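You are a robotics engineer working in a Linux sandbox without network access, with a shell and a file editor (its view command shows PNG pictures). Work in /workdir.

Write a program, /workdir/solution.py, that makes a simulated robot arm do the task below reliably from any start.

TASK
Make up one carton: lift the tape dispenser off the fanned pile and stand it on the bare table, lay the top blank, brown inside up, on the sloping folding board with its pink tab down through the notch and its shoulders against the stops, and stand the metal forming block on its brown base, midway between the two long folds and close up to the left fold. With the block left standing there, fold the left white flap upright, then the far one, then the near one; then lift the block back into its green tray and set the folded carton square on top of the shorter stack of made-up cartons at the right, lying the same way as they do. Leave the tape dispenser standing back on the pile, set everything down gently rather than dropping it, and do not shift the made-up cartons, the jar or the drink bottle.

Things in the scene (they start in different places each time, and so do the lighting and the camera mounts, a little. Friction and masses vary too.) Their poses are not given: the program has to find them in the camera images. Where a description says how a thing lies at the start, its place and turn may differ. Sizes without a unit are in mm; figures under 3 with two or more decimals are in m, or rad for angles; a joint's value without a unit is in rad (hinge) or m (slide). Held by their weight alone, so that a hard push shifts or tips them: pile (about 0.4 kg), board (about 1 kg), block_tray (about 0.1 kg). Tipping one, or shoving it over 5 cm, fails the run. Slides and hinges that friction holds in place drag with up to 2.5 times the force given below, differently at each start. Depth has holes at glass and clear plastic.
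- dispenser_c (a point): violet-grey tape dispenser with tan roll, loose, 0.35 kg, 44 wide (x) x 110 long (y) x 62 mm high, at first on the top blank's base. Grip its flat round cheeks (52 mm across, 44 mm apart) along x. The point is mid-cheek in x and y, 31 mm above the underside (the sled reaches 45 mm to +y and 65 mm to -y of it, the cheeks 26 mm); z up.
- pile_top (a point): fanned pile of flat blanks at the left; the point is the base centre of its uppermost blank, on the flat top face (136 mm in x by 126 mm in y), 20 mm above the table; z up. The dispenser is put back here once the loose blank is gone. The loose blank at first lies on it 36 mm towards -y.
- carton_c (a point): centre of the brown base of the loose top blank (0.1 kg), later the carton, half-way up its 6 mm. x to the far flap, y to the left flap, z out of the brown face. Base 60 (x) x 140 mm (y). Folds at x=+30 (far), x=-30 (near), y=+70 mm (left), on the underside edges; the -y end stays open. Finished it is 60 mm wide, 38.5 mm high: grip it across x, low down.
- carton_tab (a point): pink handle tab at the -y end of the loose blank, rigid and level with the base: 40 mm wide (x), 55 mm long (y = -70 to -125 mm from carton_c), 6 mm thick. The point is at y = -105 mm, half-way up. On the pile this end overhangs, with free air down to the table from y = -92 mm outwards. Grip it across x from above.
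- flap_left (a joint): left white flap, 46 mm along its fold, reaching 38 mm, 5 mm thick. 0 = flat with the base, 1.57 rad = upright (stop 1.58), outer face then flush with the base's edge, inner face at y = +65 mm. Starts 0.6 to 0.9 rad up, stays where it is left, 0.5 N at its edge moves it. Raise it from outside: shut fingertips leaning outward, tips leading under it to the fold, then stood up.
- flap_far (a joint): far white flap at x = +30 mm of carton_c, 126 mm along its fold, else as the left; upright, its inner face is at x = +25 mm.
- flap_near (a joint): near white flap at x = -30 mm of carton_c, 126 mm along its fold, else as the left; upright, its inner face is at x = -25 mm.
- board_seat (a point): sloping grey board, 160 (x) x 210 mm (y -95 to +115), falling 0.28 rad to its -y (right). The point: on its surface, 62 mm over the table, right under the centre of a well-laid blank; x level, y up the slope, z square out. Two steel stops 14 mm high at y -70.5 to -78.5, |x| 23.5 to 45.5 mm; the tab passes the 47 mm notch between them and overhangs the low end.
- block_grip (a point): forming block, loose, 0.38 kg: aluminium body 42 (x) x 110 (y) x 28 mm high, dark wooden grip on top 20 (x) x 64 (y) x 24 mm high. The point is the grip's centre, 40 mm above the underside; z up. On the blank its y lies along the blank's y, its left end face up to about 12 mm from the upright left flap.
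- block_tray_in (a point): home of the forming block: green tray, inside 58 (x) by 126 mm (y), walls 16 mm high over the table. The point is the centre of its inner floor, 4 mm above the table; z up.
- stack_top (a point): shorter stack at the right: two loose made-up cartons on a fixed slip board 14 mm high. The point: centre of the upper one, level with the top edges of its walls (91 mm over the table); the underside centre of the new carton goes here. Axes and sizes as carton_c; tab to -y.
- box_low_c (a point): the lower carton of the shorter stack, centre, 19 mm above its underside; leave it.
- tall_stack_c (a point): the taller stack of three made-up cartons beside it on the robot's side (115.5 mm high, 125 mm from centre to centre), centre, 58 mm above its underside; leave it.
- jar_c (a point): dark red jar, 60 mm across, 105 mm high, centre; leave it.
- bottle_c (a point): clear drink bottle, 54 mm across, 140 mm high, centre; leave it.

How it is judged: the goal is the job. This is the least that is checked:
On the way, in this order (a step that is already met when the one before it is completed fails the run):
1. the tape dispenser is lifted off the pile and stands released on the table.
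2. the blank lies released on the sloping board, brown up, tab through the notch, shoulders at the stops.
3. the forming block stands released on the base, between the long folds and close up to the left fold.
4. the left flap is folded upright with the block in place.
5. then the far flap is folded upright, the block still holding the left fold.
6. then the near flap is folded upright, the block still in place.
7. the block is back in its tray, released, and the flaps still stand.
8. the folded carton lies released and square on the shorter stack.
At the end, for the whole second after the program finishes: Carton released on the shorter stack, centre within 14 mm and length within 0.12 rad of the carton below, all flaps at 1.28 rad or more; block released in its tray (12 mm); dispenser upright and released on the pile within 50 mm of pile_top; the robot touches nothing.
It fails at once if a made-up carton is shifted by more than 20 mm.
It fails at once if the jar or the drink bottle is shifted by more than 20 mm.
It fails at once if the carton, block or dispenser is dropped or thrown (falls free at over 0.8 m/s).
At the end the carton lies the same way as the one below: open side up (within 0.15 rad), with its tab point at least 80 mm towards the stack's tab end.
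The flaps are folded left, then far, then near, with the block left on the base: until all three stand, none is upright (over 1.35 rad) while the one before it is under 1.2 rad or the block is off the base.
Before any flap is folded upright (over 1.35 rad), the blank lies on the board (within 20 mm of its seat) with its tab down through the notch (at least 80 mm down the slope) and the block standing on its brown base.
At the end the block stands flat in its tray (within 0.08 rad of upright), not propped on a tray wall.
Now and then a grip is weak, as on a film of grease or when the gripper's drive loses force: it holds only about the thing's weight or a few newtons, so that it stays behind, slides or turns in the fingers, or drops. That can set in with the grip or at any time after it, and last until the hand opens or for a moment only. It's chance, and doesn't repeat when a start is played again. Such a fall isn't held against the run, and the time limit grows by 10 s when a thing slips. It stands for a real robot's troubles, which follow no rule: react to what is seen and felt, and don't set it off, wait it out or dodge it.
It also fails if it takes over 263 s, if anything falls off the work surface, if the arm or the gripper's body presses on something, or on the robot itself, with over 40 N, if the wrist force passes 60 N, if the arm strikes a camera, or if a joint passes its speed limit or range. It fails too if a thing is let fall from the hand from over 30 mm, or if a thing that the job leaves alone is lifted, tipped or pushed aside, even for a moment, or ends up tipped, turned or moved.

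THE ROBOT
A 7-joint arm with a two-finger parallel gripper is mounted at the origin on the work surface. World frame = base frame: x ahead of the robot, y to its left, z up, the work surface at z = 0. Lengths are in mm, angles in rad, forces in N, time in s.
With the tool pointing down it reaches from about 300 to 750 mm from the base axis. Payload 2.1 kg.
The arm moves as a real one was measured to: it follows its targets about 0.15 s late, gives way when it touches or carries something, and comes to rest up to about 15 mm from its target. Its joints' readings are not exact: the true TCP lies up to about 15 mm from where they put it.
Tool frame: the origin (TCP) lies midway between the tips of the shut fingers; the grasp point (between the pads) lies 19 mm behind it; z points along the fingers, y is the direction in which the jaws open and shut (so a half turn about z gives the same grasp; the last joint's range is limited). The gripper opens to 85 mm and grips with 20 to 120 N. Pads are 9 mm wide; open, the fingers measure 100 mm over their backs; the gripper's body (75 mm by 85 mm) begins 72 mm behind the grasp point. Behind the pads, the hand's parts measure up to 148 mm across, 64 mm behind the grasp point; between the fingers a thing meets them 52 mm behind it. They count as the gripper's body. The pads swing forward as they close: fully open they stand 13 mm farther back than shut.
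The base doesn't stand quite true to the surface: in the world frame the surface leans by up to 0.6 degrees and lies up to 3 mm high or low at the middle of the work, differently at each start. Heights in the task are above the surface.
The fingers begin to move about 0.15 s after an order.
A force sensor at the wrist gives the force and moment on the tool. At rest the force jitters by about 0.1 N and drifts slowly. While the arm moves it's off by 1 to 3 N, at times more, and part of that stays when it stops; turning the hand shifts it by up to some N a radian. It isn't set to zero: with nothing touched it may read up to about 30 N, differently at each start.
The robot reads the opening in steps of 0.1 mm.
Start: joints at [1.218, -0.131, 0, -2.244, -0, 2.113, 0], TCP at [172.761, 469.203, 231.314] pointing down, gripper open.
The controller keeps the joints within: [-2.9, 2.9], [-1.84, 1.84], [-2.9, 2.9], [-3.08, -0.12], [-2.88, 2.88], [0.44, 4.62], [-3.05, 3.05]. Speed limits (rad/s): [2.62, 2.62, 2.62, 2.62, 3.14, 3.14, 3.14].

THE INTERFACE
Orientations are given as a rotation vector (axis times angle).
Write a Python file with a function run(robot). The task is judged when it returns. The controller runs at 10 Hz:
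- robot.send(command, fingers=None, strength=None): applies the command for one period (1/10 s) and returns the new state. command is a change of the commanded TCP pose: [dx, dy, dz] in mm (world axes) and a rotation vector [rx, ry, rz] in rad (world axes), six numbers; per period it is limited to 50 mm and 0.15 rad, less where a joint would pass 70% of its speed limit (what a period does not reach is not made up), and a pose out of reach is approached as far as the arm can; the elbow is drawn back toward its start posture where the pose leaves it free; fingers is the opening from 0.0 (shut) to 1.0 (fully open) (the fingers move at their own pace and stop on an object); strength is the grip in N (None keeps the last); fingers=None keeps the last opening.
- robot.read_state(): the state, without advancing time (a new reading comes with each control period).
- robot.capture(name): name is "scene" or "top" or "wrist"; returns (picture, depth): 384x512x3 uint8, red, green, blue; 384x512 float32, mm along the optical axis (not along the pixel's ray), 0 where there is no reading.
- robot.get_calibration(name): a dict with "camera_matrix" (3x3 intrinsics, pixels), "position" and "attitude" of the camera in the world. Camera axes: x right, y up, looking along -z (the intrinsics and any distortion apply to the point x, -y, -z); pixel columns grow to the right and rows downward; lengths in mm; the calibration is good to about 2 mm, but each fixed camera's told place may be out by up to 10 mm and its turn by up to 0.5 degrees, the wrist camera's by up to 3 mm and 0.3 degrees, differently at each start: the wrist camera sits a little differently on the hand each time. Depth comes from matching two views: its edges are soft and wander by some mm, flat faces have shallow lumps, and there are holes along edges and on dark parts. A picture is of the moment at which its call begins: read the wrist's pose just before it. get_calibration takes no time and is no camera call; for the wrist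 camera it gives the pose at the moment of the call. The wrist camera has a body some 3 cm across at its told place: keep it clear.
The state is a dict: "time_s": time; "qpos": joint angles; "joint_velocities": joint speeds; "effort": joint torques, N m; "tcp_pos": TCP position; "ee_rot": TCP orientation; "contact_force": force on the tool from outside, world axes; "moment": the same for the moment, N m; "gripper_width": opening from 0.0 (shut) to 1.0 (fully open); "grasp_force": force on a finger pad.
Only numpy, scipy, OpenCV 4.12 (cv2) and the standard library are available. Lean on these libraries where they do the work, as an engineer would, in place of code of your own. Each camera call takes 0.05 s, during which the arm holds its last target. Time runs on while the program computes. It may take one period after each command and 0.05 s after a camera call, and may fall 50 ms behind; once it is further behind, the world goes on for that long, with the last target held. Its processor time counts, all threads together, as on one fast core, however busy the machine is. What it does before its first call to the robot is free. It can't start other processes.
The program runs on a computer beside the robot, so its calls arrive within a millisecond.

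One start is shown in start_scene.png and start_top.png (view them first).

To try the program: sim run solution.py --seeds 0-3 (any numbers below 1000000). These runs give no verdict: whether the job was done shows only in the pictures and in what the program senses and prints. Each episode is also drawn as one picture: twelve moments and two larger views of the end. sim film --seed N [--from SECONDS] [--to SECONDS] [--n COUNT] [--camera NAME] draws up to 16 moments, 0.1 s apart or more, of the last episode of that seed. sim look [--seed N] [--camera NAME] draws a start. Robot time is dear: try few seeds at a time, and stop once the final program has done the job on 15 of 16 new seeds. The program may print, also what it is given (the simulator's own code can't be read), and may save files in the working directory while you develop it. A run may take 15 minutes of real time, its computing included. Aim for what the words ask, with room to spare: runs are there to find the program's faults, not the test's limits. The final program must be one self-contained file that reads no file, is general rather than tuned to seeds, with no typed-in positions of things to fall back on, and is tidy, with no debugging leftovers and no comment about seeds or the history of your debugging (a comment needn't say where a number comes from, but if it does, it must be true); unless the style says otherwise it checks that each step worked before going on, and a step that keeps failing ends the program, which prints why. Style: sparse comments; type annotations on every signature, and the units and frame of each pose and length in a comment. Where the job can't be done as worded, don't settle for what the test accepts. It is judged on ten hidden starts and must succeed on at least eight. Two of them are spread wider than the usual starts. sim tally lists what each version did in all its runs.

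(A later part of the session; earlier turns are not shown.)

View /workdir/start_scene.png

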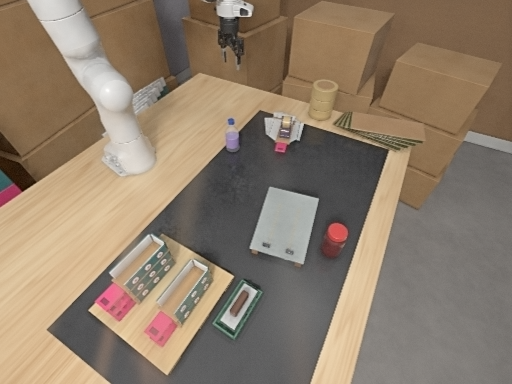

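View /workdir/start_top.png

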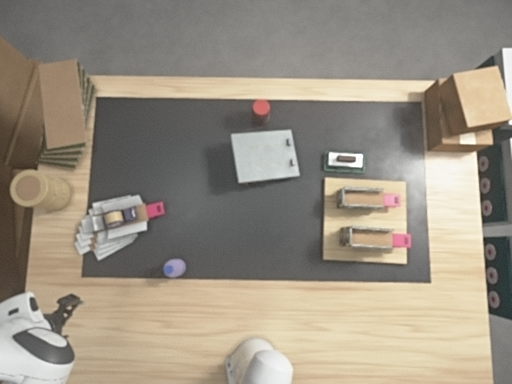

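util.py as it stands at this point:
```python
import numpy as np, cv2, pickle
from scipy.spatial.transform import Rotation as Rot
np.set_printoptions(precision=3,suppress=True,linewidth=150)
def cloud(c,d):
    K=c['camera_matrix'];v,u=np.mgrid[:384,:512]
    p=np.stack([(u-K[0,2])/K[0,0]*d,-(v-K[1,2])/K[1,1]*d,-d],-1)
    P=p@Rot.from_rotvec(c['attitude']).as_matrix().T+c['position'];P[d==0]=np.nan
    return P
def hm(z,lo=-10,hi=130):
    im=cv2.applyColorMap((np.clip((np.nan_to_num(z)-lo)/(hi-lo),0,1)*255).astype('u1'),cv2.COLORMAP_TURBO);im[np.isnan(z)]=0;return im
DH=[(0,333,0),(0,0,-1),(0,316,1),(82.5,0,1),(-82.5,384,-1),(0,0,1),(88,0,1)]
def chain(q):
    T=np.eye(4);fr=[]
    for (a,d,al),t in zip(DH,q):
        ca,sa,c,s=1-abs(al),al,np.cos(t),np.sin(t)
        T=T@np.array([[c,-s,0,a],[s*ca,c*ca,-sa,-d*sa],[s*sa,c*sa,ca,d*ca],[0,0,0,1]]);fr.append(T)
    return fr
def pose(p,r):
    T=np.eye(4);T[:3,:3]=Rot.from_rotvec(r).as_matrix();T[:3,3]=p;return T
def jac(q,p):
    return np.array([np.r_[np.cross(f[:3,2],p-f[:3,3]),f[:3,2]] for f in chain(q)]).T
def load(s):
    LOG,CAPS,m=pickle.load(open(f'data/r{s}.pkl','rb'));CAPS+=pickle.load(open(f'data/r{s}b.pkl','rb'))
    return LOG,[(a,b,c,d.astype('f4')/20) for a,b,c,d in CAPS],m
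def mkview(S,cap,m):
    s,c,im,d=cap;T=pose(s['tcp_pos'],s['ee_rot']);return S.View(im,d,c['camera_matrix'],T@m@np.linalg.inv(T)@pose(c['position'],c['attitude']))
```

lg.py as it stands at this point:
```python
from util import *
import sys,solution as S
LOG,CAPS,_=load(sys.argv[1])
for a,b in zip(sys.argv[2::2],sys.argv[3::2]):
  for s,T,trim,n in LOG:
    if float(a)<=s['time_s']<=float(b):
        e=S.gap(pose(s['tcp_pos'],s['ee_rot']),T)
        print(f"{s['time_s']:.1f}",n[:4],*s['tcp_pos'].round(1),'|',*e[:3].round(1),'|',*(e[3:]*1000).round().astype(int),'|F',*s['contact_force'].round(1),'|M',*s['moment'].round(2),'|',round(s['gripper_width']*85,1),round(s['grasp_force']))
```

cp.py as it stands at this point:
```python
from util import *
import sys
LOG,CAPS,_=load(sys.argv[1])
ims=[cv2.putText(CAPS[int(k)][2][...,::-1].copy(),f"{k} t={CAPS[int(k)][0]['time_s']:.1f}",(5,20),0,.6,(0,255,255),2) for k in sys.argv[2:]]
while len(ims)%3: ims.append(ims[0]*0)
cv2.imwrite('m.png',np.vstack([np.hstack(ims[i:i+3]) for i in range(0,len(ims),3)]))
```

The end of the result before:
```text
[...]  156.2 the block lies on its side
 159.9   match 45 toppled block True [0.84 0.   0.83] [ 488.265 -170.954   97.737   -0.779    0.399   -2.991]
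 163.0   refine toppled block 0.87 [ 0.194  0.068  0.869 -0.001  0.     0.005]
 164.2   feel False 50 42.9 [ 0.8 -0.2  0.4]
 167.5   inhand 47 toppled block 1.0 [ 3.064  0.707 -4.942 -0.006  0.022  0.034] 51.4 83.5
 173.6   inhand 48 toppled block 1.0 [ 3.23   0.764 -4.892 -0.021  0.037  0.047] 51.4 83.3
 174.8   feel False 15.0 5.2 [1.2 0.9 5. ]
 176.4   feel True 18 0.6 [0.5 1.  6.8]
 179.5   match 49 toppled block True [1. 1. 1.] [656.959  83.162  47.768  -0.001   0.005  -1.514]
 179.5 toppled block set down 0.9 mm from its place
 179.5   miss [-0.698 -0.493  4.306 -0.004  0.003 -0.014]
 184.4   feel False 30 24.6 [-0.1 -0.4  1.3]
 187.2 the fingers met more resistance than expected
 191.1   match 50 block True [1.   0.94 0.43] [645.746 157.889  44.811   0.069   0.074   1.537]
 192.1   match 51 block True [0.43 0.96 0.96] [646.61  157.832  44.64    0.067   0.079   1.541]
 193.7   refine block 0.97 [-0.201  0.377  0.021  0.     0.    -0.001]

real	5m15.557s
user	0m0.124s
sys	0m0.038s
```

```bash
cd /workdir; cat > pk.py <<'E'
from util import *
import sys
for sd in sys.argv[1:]:
  L,_,_=load(sd);F=np.array([l[0]['contact_force'] for l in L]);from scipy.ndimage import median_filter
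  d=np.linalg.norm(F-median_filter(F,(41,1)),axis=1);print(sd,[(round(L[i][0]['time_s'],1),L[i][3],round(d[i])) for i in np.nonzero(d>7.5)[0]])
E
python3 pk.py 2 7 8; sed -n '/ 84.1 /,/100.9 c/p' data/r2.txt; tail -22 data/r8.txt|head -8; grep -A1 "215.7 c" data/r7.txt; python3 lg.py 8 89 91.2 185.6 187.8 193.6 195| cut -c1-125; python3 lg.py 7 56 57.8 209.4 213 | cut -c1-125;python3 cp.py 8 45 49 50 51 52 28
```

View /workdir/m.png

```text
2 [(61.6, 'pick', 8), (61.7, 'pick', 8), (61.8, 'pick', 8), (61.9, 'pick', 8), (62.0, 'pick', 8), (62.1, 'let_go', 8), (187.1, 'pick', 30), (214.2, 'settle', 8), (214.4, 'move', 8), (214.5, 'move', 8), (214.6, 'move', 8), (214.7, 'move', 8), (214.8, 'move', 8), (214.9, 'put', 8), (215.0, 'put', 8), (215.1, 'feel', 9), (215.2, 'feel', 14), (215.3, 'feel', 17), (215.4, 'feel', 15), (215.8, 'let_go', 9), (215.9, 'let_go', 19)]
7 [(33.6, 'pick', 28), (202.4, 'pick', 27)]
8 [(194.7, 'feel', 9), (204.3, 'feel', 8), (209.0, 'feel', 8)]
  84.1   match 27 carton True [0.45 1.   1.  ] [468.299 -46.677  71.924   0.194   0.002   0.023]
  84.1   refine board 0.96 [ 0.124  0.281 -0.158  0.     0.    -0.   ]
  85.2   match 28 board True [1.   0.96 0.95] [472.856 -42.508  62.823   0.288  -0.005  -0.035]
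  86.4   match 29 carton True [0.95 1.   1.  ] [468.33  -46.844  71.858   0.197   0.015   0.024]
  88.5   refine carton 0.99 [ 0.376 -0.071  0.204 -0.    -0.    -0.001]
  89.8   feel False 50 42.1 [0.2 0.1 0.7]
  92.3   inhand 31 carton 0.95 [-0.039 -0.738 -0.973 -0.054 -0.001 -0.018] 33.0 114.6
  93.8   inhand 32 carton 0.95 [-0.404 -1.008 -1.091 -0.048  0.004 -0.003] 33.0 114.7
  93.8   refine board 0.47 [ 0. -0.  0.  0.  0.  0.]
  95.2   feel False 20 14.8 [-0.1  0.1 -0.1]
  97.0   feel True 18 5.3 [-1.2 -0.1  2.6]
  97.7   feel False 5.5 4.7 [ 0.5  0.7 -1.6]
 100.9   match 33 carton True [0.47 1.   1.  ] [473.124 -44.117  65.491   0.29   -0.007  -0.036]
 100.9   refine board 0.97 [ 0.148 -0.118  0.058  0.001  0.    -0.001]
 100.9 carton set down 0.2 mm from its place
 179.5 toppled block set down 0.9 mm from its place
 179.5   miss [-0.698 -0.493  4.306 -0.004  0.003 -0.014]
 184.4   feel False 30 24.6 [-0.1 -0.4  1.3]
 187.2 the fingers met more resistance than expected
 191.1   match 50 block True [1.   0.94 0.43] [645.746 157.889  44.811   0.069   0.074   1.537]
 192.1   match 51 block True [0.43 0.96 0.96] [646.61  157.832  44.64    0.067   0.079   1.541]
 193.7   refine block 0.97 [-0.201  0.377  0.021  0.     0.    -0.001]
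 194.7   feel True 50 26.8 [-0.7  0.2  9.4]
 215.7 carton set down 2.6 mm from its place
 215.7   miss [-1.961  1.661  0.043  0.001 -0.003 -0.   ]
89.0 feel 680.5 -161.9 52.5 | -1.8 0.9 2.7 | 2 12 1 |F 1.4 -0.7 4.3 |M -0.1 0.04 0.03 | 35.0 0
89.1 feel 680.8 -162.0 48.1 | -1.5 0.8 2.9 | 2 9 1 |F 1.4 -0.8 4.3 |M -0.1 0.05 0.03 | 35.0 0
89.2 feel 681.0 -162.1 43.7 | -1.3 0.7 3.0 | 1 7 1 |F 1.1 -0.4 4.2 |M -0.09 0.05 0.02 | 35.0 0
89.3 sett 681.2 -162.2 39.3 | -1.2 0.6 3.1 | 1 5 1 |F 1.2 -0.9 4.3 |M -0.1 0.07 0.02 | 35.0 0
89.4 sett 681.5 -162.3 36.5 | -0.8 0.4 0.3 | 0 4 1 |F 1.5 -0.6 3.8 |M -0.09 0.07 0.03 | 35.0 0
89.5 sett 682.0 -162.5 36.4 | -0.3 0.3 0.2 | 0 2 1 |F 1.5 -0.6 4.3 |M -0.1 0.04 0.03 | 35.0 0
89.6 pick 682.4 -162.6 36.5 | 0.0 0.2 0.3 | -1 1 1 |F 1.4 -0.8 4.0 |M -0.09 0.05 0.03 | 35.0 0
89.7 pick 682.4 -162.6 36.5 | 0.1 0.1 0.3 | -1 1 1 |F 1.4 -0.7 4.0 |M -0.09 0.06 0.03 | 29.1 0
89.8 pick 682.5 -162.7 36.9 | 0.2 0.1 0.8 | -1 0 1 |F 2.7 -1.0 1.8 |M -0.23 -0.36 0.04 | 16.5 71
89.9 pick 682.7 -162.7 36.8 | 0.3 0.0 0.7 | -1 0 1 |F 0.9 -0.8 4.4 |M -0.06 0.18 0.02 | 16.5 71
90.0 pick 682.7 -162.7 36.8 | 0.3 0.0 0.7 | -1 0 1 |F 0.2 -0.7 5.5 |M -0.02 0.52 0.02 | 16.5 71
90.1 pick 682.9 -162.8 37.4 | 0.6 -0.0 0.7 | -1 -1 1 |F 0.3 -0.7 0.8 |M -0.05 0.32 0.02 | 18.2 34
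90.2 pick 683.4 -162.9 40.3 | 1.0 -0.1 2.0 | -2 -2 1 |F 0.8 -1.0 1.6 |M -0.09 0.14 0.03 | 18.3 30
90.3 pick 683.3 -162.9 44.4 | 1.0 -0.2 6.1 | -2 -2 1 |F 0.9 -0.7 2.2 |M -0.09 0.1 0.03 | 18.3 26
90.4 pick 683.3 -162.9 46.7 | 1.0 -0.2 8.4 | -2 -2 1 |F 1.5 -0.8 2.6 |M -0.09 0.07 0.03 | 18.3 23
90.5 feel 683.3 -162.9 46.9 | 1.0 -0.2 8.6 | -2 -2 1 |F 0.9 -0.7 4.1 |M -0.05 0.18 0.03 | 17.8 30
90.6 let_ 683.3 -162.9 46.9 | 1.0 -0.2 10.7 | -2 -3 1 |F 0.5 -0.5 6.5 |M -0.03 0.31 0.02 | 17.1 42
90.7 let_ 683.2 -162.9 46.3 | 0.9 -0.1 10.1 | -2 -3 1 |F 1.2 -0.6 4.3 |M -0.09 0.06 0.02 | 23.1 0
90.8 let_ 683.3 -163.0 44.7 | 1.0 -0.3 8.5 | -2 -3 1 |F 1.3 -0.5 4.1 |M -0.09 0.06 0.03 | 34.8 0
90.9 let_ 683.5 -163.1 44.1 | 1.1 -0.4 7.9 | -2 -4 1 |F 1.3 -0.7 4.2 |M -0.1 0.07 0.02 | 35.0 0
91.0 let_ 683.6 -163.1 44.1 | 1.3 -0.4 8.0 | -3 -4 1 |F 1.3 -0.6 4.2 |M -0.1 0.07 0.03 | 35.0 0
91.1 move 683.6 -163.1 44.2 | 1.3 -0.4 8.0 | -3 -4 1 |F 1.5 -0.6 4.2 |M -0.1 0.07 0.03 | 35.0 0
185.7 swin 660.3 69.7 30.5 | 2.8 -3.8 -1.4 | 1 -4 6 |F 4.2 4.9 4.4 |M -1.05 -0.46 -0.08 | -0.0 1
185.8 swin 660.0 72.5 33.2 | 2.7 -3.1 -0.5 | 4 -4 3 |F 4.4 5.1 5.0 |M -1.02 -0.49 -0.09 | -0.0 2
185.9 swin 659.7 75.3 35.5 | 2.5 -2.3 0.1 | 8 -3 1 |F 4.7 4.3 5.5 |M -1.01 -0.52 -0.1 | -0.0 2
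186.0 swin 659.4 78.2 37.7 | 2.3 -1.6 0.6 | 11 -4 0 |F 4.6 4.8 6.1 |M -1.02 -0.56 -0.1 | -0.0 2
186.1 swin 659.3 80.8 39.8 | 2.3 -1.2 1.1 | 14 -4 -1 |F 5.0 4.0 7.0 |M -1.07 -0.58 -0.11 | -0.0 2
186.2 swin 659.2 83.1 42.0 | 2.3 -1.1 1.6 | 16 -4 -2 |F 5.1 4.5 7.1 |M -1.0 -0.63 -0.12 | -0.0 2
186.3 swin 659.1 85.4 44.0 | 2.3 -1.1 2.0 | 18 -4 -3 |F 4.9 3.7 7.0 |M -0.97 -0.7 -0.13 | -0.0 2
186.4 swin 659.0 87.7 45.7 | 2.4 -1.2 2.1 | 18 -4 -4 |F 5.6 4.0 7.8 |M -0.95 -0.75 -0.13 | -0.0 3
186.5 swin 658.9 90.1 47.3 | 2.4 -1.2 2.3 | 18 -4 -4 |F 5.7 4.4 7.7 |M -0.89 -0.79 -0.14 | -0.0 3
186.6 swin 658.7 92.6 48.8 | 2.4 -1.1 2.4 | 18 -4 -4 |F 6.4 4.6 8.8 |M -0.83 -0.86 -0.14 | -0.0 3
186.7 swin 658.6 95.2 50.2 | 2.4 -0.9 2.6 | 18 -4 -4 |F 6.8 4.7 9.0 |M -0.74 -0.92 -0.14 | -0.0 3
186.8 swin 658.4 97.7 51.4 | 2.3 -0.7 2.6 | 18 -4 -4 |F 6.2 5.0 10.0 |M -0.68 -1.0 -0.14 | -0.0 3
186.9 swin 658.3 100.1 52.4 | 2.3 -0.5 2.6 | 18 -5 -4 |F 6.4 5.1 10.2 |M -0.61 -1.06 -0.13 | -0.0 4
187.0 swin 658.2 102.5 53.3 | 2.3 -0.4 2.5 | 18 -5 -4 |F 7.0 5.0 10.3 |M -0.53 -1.14 -0.13 | -0.0 4
187.1 swin 658.0 104.8 54.0 | 2.3 -0.2 2.4 | 18 -6 -4 |F 7.0 5.1 10.7 |M -0.45 -1.26 -0.13 | -0.0 4
187.2 swin 657.8 107.2 54.6 | 2.2 -0.0 2.2 | 18 -7 -3 |F 8.1 6.1 10.4 |M -0.36 -1.47 -0.13 | -0.0 4
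187.3 move 657.6 109.7 55.3 | 2.1 0.4 2.2 | 20 -8 -2 |F 8.1 6.7 10.0 |M -0.23 -1.53 -0.1 | -0.0 4
187.4 move 657.4 112.1 55.7 | 1.9 3.3 2.6 | 9 -10 6 |F 8.7 7.4 10.3 |M -0.04 -1.68 -0.11 | -0.0 4
187.5 move 657.5 111.2 55.6 | 1.9 3.6 2.6 | 5 -10 9 |F 7.9 7.7 8.1 |M 0.01 -1.47 -0.08 | -0.0 4
187.6 move 657.0 107.4 54.5 | 1.3 1.8 1.5 | 2 -8 4 |F 7.7 7.2 8.0 |M -0.12 -1.36 -0.07 | -0.0 4
187.7 move 656.0 103.3 53.1 | 0.2 -0.4 0.1 | 0 -5 -1 |F 7.0 6.6 8.0 |M -0.27 -1.26 -0.06 | -0.0 4
187.8 move 655.0 100.3 51.8 | -0.9 -2.3 -1.2 | -1 -3 -5 |F 6.9 5.8 7.2 |M -0.35 -1.15 -0.04 | -0.0 3
193.7 pick 649.6 159.5 86.2 | -1.0 1.4 -0.3 | 4 0 -1 |F -1.5 4.6 4.0 |M 0.08 -0.08 -0.05 | 35.0 0
193.8 pick 649.7 159.4 86.5 | -0.8 1.3 -0.1 | 5 0 -2 |F -1.7 4.5 4.2 |M 0.09 -0.09 -0.05 | 35.0 0
193.9 feel 649.6 159.3 86.6 | -0.6 1.4 -0.1 | 5 0 -3 |F -1.7 4.4 4.6 |M 0.09 -0.08 -0.05 | 35.0 0
194.0 feel 648.9 158.5 84.6 | -0.8 0.6 2.5 | 4 0 -4 |F -1.3 4.3 4.5 |M 0.08 -0.1 -0.04 | 35.0 0
194.1 feel 646.9 157.7 80.3 | -2.4 -0.1 2.7 | 1 0 -3 |F -1.2 4.3 4.4 |M 0.09 -0.08 -0.05 | 35.0 0
194.2 feel 645.0 157.4 75.9 | -3.8 -0.4 2.9 | -2 0 -2 |F -1.4 4.6 4.5 |M 0.1 -0.07 -0.04 | 35.0 0
194.3 feel 644.3 157.4 72.1 | -4.1 -0.4 3.6 | -4 -2 -1 |F -1.8 4.5 5.2 |M 0.06 -0.06 -0.04 | 35.0 0
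194.4 feel 644.4 157.2 68.8 | -3.6 -0.6 4.8 | -5 -3 -1 |F -1.8 4.7 5.5 |M 0.07 -0.06 -0.05 | 35.0 0
194.5 feel 644.5 157.1 64.9 | -3.1 -0.7 5.4 | -6 -4 -1 |F -1.6 4.3 5.5 |M 0.11 -0.05 -0.04 | 35.0 1
194.6 feel 644.9 157.1 60.5 | -2.3 -0.6 5.6 | -6 -5 -1 |F -1.8 4.5 11.5 |M -0.07 0.16 -0.04 | 35.0 4
194.7 feel 646.0 157.2 60.1 | -1.7 -0.5 -0.2 | -6 -8 -1 |F -2.2 4.8 13.5 |M -0.04 0.34 -0.06 | 35.0 4
194.8 let_ 646.5 157.4 60.6 | -1.2 -0.4 0.4 | -6 -10 -1 |F -2.5 4.8 10.7 |M -0.03 0.33 -0.06 | 35.0 3
194.9 let_ 646.9 157.2 60.9 | -0.8 -0.5 0.6 | -6 -10 -1 |F -2.5 4.9 9.9 |M 0.07 0.34 -0.07 | 35.0 3
56.0 swin 366.6 424.5 40.8 | 3.0 6.8 -0.9 | -6 -7 -6 |F 1.9 -2.5 -0.4 |M 0.76 -0.13 0.06 | -0.0 1
56.1 swin 366.5 420.7 43.9 | 3.1 5.9 0.2 | -6 -7 -7 |F 0.8 -2.2 -0.4 |M 0.75 -0.09 0.04 | -0.0 1
56.2 swin 366.8 416.6 46.6 | 3.6 4.6 0.9 | -8 -7 -7 |F 1.2 -2.8 0.2 |M 0.72 -0.08 0.05 | -0.0 1
56.3 swin 367.0 412.9 48.8 | 4.0 3.7 1.1 | -9 -8 -6 |F 1.3 -2.2 0.2 |M 0.71 -0.11 0.04 | -0.0 1
56.4 swin 366.9 409.6 50.9 | 4.1 3.3 1.1 | -11 -9 -4 |F 1.6 -2.2 0.8 |M 0.72 -0.1 0.05 | -0.0 1
56.5 swin 366.8 406.6 52.9 | 4.2 3.2 1.1 | -13 -11 -1 |F 0.9 -2.3 0.7 |M 0.71 -0.09 0.05 | -0.0 1
56.6 swin 366.5 403.9 55.0 | 4.1 3.4 1.3 | -13 -11 0 |F 1.5 -1.8 1.5 |M 0.74 -0.09 0.04 | -0.0 1
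56.7 swin 366.1 401.1 57.1 | 3.9 3.6 1.7 | -13 -11 1 |F 1.6 -1.6 2.1 |M 0.71 -0.07 0.04 | -0.0 2
56.8 swin 365.6 397.9 59.2 | 3.7 3.4 2.1 | -13 -9 0 |F 1.2 -2.2 3.2 |M 0.69 -0.05 0.03 | -0.0 2
56.9 swin 365.1 394.8 61.1 | 3.4 3.2 2.5 | -13 -8 0 |F 1.6 -1.3 3.4 |M 0.62 -0.05 0.03 | -0.0 2
57.0 swin 364.6 391.6 62.9 | 3.1 2.9 2.8 | -13 -8 0 |F 1.4 -2.0 3.5 |M 0.57 -0.04 0.02 | -0.0 2
57.1 swin 364.2 388.4 64.4 | 2.8 2.6 3.1 | -13 -7 -1 |F 0.9 -1.7 5.2 |M 0.52 -0.03 0.02 | -0.0 2
57.2 swin 363.7 385.3 65.7 | 2.5 2.1 3.3 | -13 -6 -1 |F 1.0 -2.3 5.8 |M 0.44 -0.01 0.03 | -0.0 3
57.3 swin 363.2 382.2 66.9 | 2.2 1.6 3.5 | -13 -5 -2 |F 1.0 -1.7 6.1 |M 0.37 0.0 0.02 | -0.0 3
57.4 move 362.7 379.0 67.8 | 1.9 1.1 3.5 | -14 -4 -2 |F 1.3 -2.9 6.5 |M 0.3 -0.03 0.02 | -0.0 3
57.5 move 362.0 375.1 69.0 | 1.2 -3.2 4.7 | -10 -3 -6 |F 1.2 -4.0 5.4 |M 0.0 -0.1 0.05 | -0.0 2
57.6 move 361.5 375.2 69.0 | 0.5 -4.4 4.7 | -10 -2 -6 |F 2.5 -3.5 3.7 |M 0.1 -0.43 0.1 | -0.0 2
57.7 move 358.0 376.3 67.0 | -3.1 -5.2 2.7 | -12 4 -3 |F 1.1 -3.9 -0.2 |M 0.09 -0.03 0.03 | 0.0 0
57.8 move 354.2 377.4 63.5 | -7.0 -6.0 -0.9 | -15 10 1 |F 0.6 -3.9 -0.3 |M 0.13 -0.02 0.03 | 0.0 0
209.4 feel 520.1 -358.6 95.7 | 0.2 1.5 0.2 | 14 -3 4 |F 0.8 -4.5 -1.3 |M -0.18 0.0 0.03 | 57.0 44
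209.6 sett 520.8 -358.3 92.8 | 0.9 1.8 0.3 | 13 -4 4 |F 0.7 -4.3 -1.1 |M -0.17 -0.0 0.02 | 57.0 44
209.7 sett 521.3 -357.9 91.4 | 1.5 2.1 -1.0 | 13 -5 5 |F 0.9 -4.4 -1.4 |M -0.16 -0.0 0.03 | 57.0 44
209.8 sett 521.7 -358.2 91.6 | 1.8 1.8 -0.9 | 11 -6 6 |F 0.9 -4.5 -1.1 |M -0.18 0.0 0.03 | 57.0 44
209.8 sett 521.6 -358.6 91.6 | 1.7 1.4 -0.9 | 10 -6 7 |F 0.9 -4.4 -1.0 |M -0.14 -0.01 0.02 | 57.0 44
209.9 sett 520.4 -360.7 91.6 | 0.5 -0.7 -0.8 | 0 0 6 |F 0.5 -4.1 -1.3 |M -0.18 0.01 0.04 | 57.0 44
210.1 sett 519.6 -362.0 91.7 | -0.2 -2.0 -0.8 | -9 6 1 |F 0.5 -4.1 -1.0 |M -0.15 -0.01 0.03 | 57.0 44
210.2 sett 519.7 -362.1 91.7 | -0.2 -2.1 -0.8 | -11 7 0 |F 0.8 -3.9 -0.7 |M -0.11 -0.03 0.02 | 57.0 44
210.2 sett 519.8 -361.9 91.7 | -0.0 -1.9 -0.7 | -11 7 0 |F 0.9 -4.2 -0.9 |M -0.13 -0.02 0.03 | 57.0 44
210.3 sett 519.9 -361.9 91.9 | 0.1 -1.9 -0.5 | -10 6 -1 |F 0.8 -4.0 -1.0 |M -0.13 -0.02 0.03 | 57.0 44
210.4 sett 519.9 -362.1 92.1 | 0.0 -2.1 -0.3 | -9 5 -1 |F 0.8 -4.2 -1.1 |M -0.13 -0.01 0.03 | 57.0 44
210.6 sett 520.0 -362.0 92.4 | 0.2 -2.0 -0.1 | -8 4 -2 |F 0.8 -4.2 -1.0 |M -0.14 -0.02 0.03 | 57.0 44
210.7 sett 520.2 -362.0 92.8 | 0.4 -2.0 0.4 | -8 3 -2 |F 0.7 -4.2 -1.0 |M -0.14 -0.01 0.03 | 57.0 44
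210.8 sett 520.3 -362.0 93.0 | 0.5 -2.0 0.6 | -7 2 -2 |F 0.7 -4.4 -0.8 |M -0.14 -0.0 0.03 | 57.0 44
210.8 sett 520.5 -361.8 93.1 | 0.7 -1.8 0.6 | -6 2 -2 |F 0.7 -4.3 -0.8 |M -0.14 -0.01 0.03 | 57.0 44
210.9 sett 520.6 -361.6 93.0 | 0.8 -1.6 0.6 | -6 1 -2 |F 0.8 -4.3 -0.8 |M -0.14 -0.01 0.03 | 57.0 44
211.1 sett 520.7 -361.5 93.0 | 0.8 -1.5 0.6 | -5 1 -2 |F 0.9 -4.2 -0.7 |M -0.14 -0.01 0.03 | 57.0 44
211.2 sett 520.8 -361.4 93.0 | 0.9 -1.4 0.6 | -4 0 -2 |F 0.9 -4.2 -0.7 |M -0.14 -0.01 0.03 | 57.0 44
211.2 sett 520.8 -361.3 93.0 | 1.0 -1.3 0.6 | -4 0 -3 |F 1.0 -4.2 -0.9 |M -0.14 -0.01 0.03 | 57.0 44
211.3 feel 520.9 -361.2 93.0 | 1.0 -1.2 0.6 | -3 -1 -3 |F 0.9 -4.3 -0.8 |M -0.15 -0.0 0.03 | 57.0 44
211.4 feel 520.3 -360.7 92.4 | 0.5 -0.7 0.8 | -2 0 -3 |F 1.2 -4.1 -0.8 |M -0.15 -0.03 0.03 | 57.0 44
211.6 feel 519.1 -359.6 90.9 | -0.8 0.3 0.3 | 0 3 -3 |F 0.9 -4.0 -1.2 |M -0.14 -0.01 0.03 | 57.0 44
211.7 feel 518.2 -358.9 90.0 | -1.6 1.1 0.2 | 2 5 -3 |F 0.9 -4.1 -0.8 |M -0.14 -0.0 0.03 | 57.0 44
211.8 feel 518.0 -358.7 89.5 | -1.8 1.3 0.6 | 2 4 -3 |F 1.1 -4.2 -0.8 |M -0.15 -0.02 0.02 | 57.0 44
211.8 feel 518.1 -358.6 89.1 | -1.8 1.3 1.2 | 2 3 -3 |F 1.2 -4.3 -0.9 |M -0.15 -0.01 0.03 | 57.0 44
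211.9 feel 518.1 -358.6 88.7 | -1.7 1.3 1.7 | 2 2 -3 |F 0.9 -4.3 -0.8 |M -0.15 -0.01 0.03 | 57.0 44
212.1 feel 518.1 -358.6 88.2 | -1.7 1.4 2.1 | 1 1 -3 |F 0.9 -4.3 -0.8 |M -0.15 -0.01 0.02 | 57.0 44
212.2 feel 518.3 -358.6 88.0 | -1.5 1.3 2.7 | 1 0 -3 |F 0.5 -4.0 1.0 |M -0.05 0.1 0.04 | 57.0 44
212.2 feel 518.4 -358.6 87.9 | -1.5 1.3 3.6 | 1 0 -3 |F 0.3 -3.8 1.6 |M 0.01 0.14 0.05 | 57.0 44
212.3 feel 518.5 -358.6 87.9 | -1.3 1.3 4.4 | 1 -1 -3 |F -0.3 -3.5 2.8 |M 0.05 0.3 0.05 | 57.0 44
212.4 feel 518.5 -358.6 87.8 | -1.4 1.4 -0.0 | 1 -1 -3 |F -0.6 -3.3 3.8 |M 0.14 0.33 0.04 | 57.0 44
212.6 put 518.5 -358.6 87.8 | -1.4 1.4 -0.0 | 2 -1 -3 |F -0.5 -3.2 3.8 |M 0.14 0.36 0.04 | 57.0 44
212.7 put 518.5 -358.6 87.8 | -1.4 1.4 -0.0 | 2 -1 -3 |F -0.6 -3.3 3.8 |M 0.14 0.39 0.03 | 57.0 44
212.8 let_ 518.5 -358.6 87.8 | -1.4 1.4 -0.0 | 2 -1 -3 |F -0.7 -3.3 3.8 |M 0.14 0.42 0.05 | 57.0 44
212.8 let_ 518.7 -358.7 87.4 | -1.2 1.3 -0.5 | 2 -1 -3 |F 0.8 -4.3 0.4 |M -0.15 0.0 0.02 | 63.0 0
212.9 let_ 519.2 -358.9 85.3 | -0.6 1.1 -2.5 | 1 -3 -3 |F 0.7 -3.9 -0.0 |M -0.15 -0.0 0.03 | 77.2 0
```

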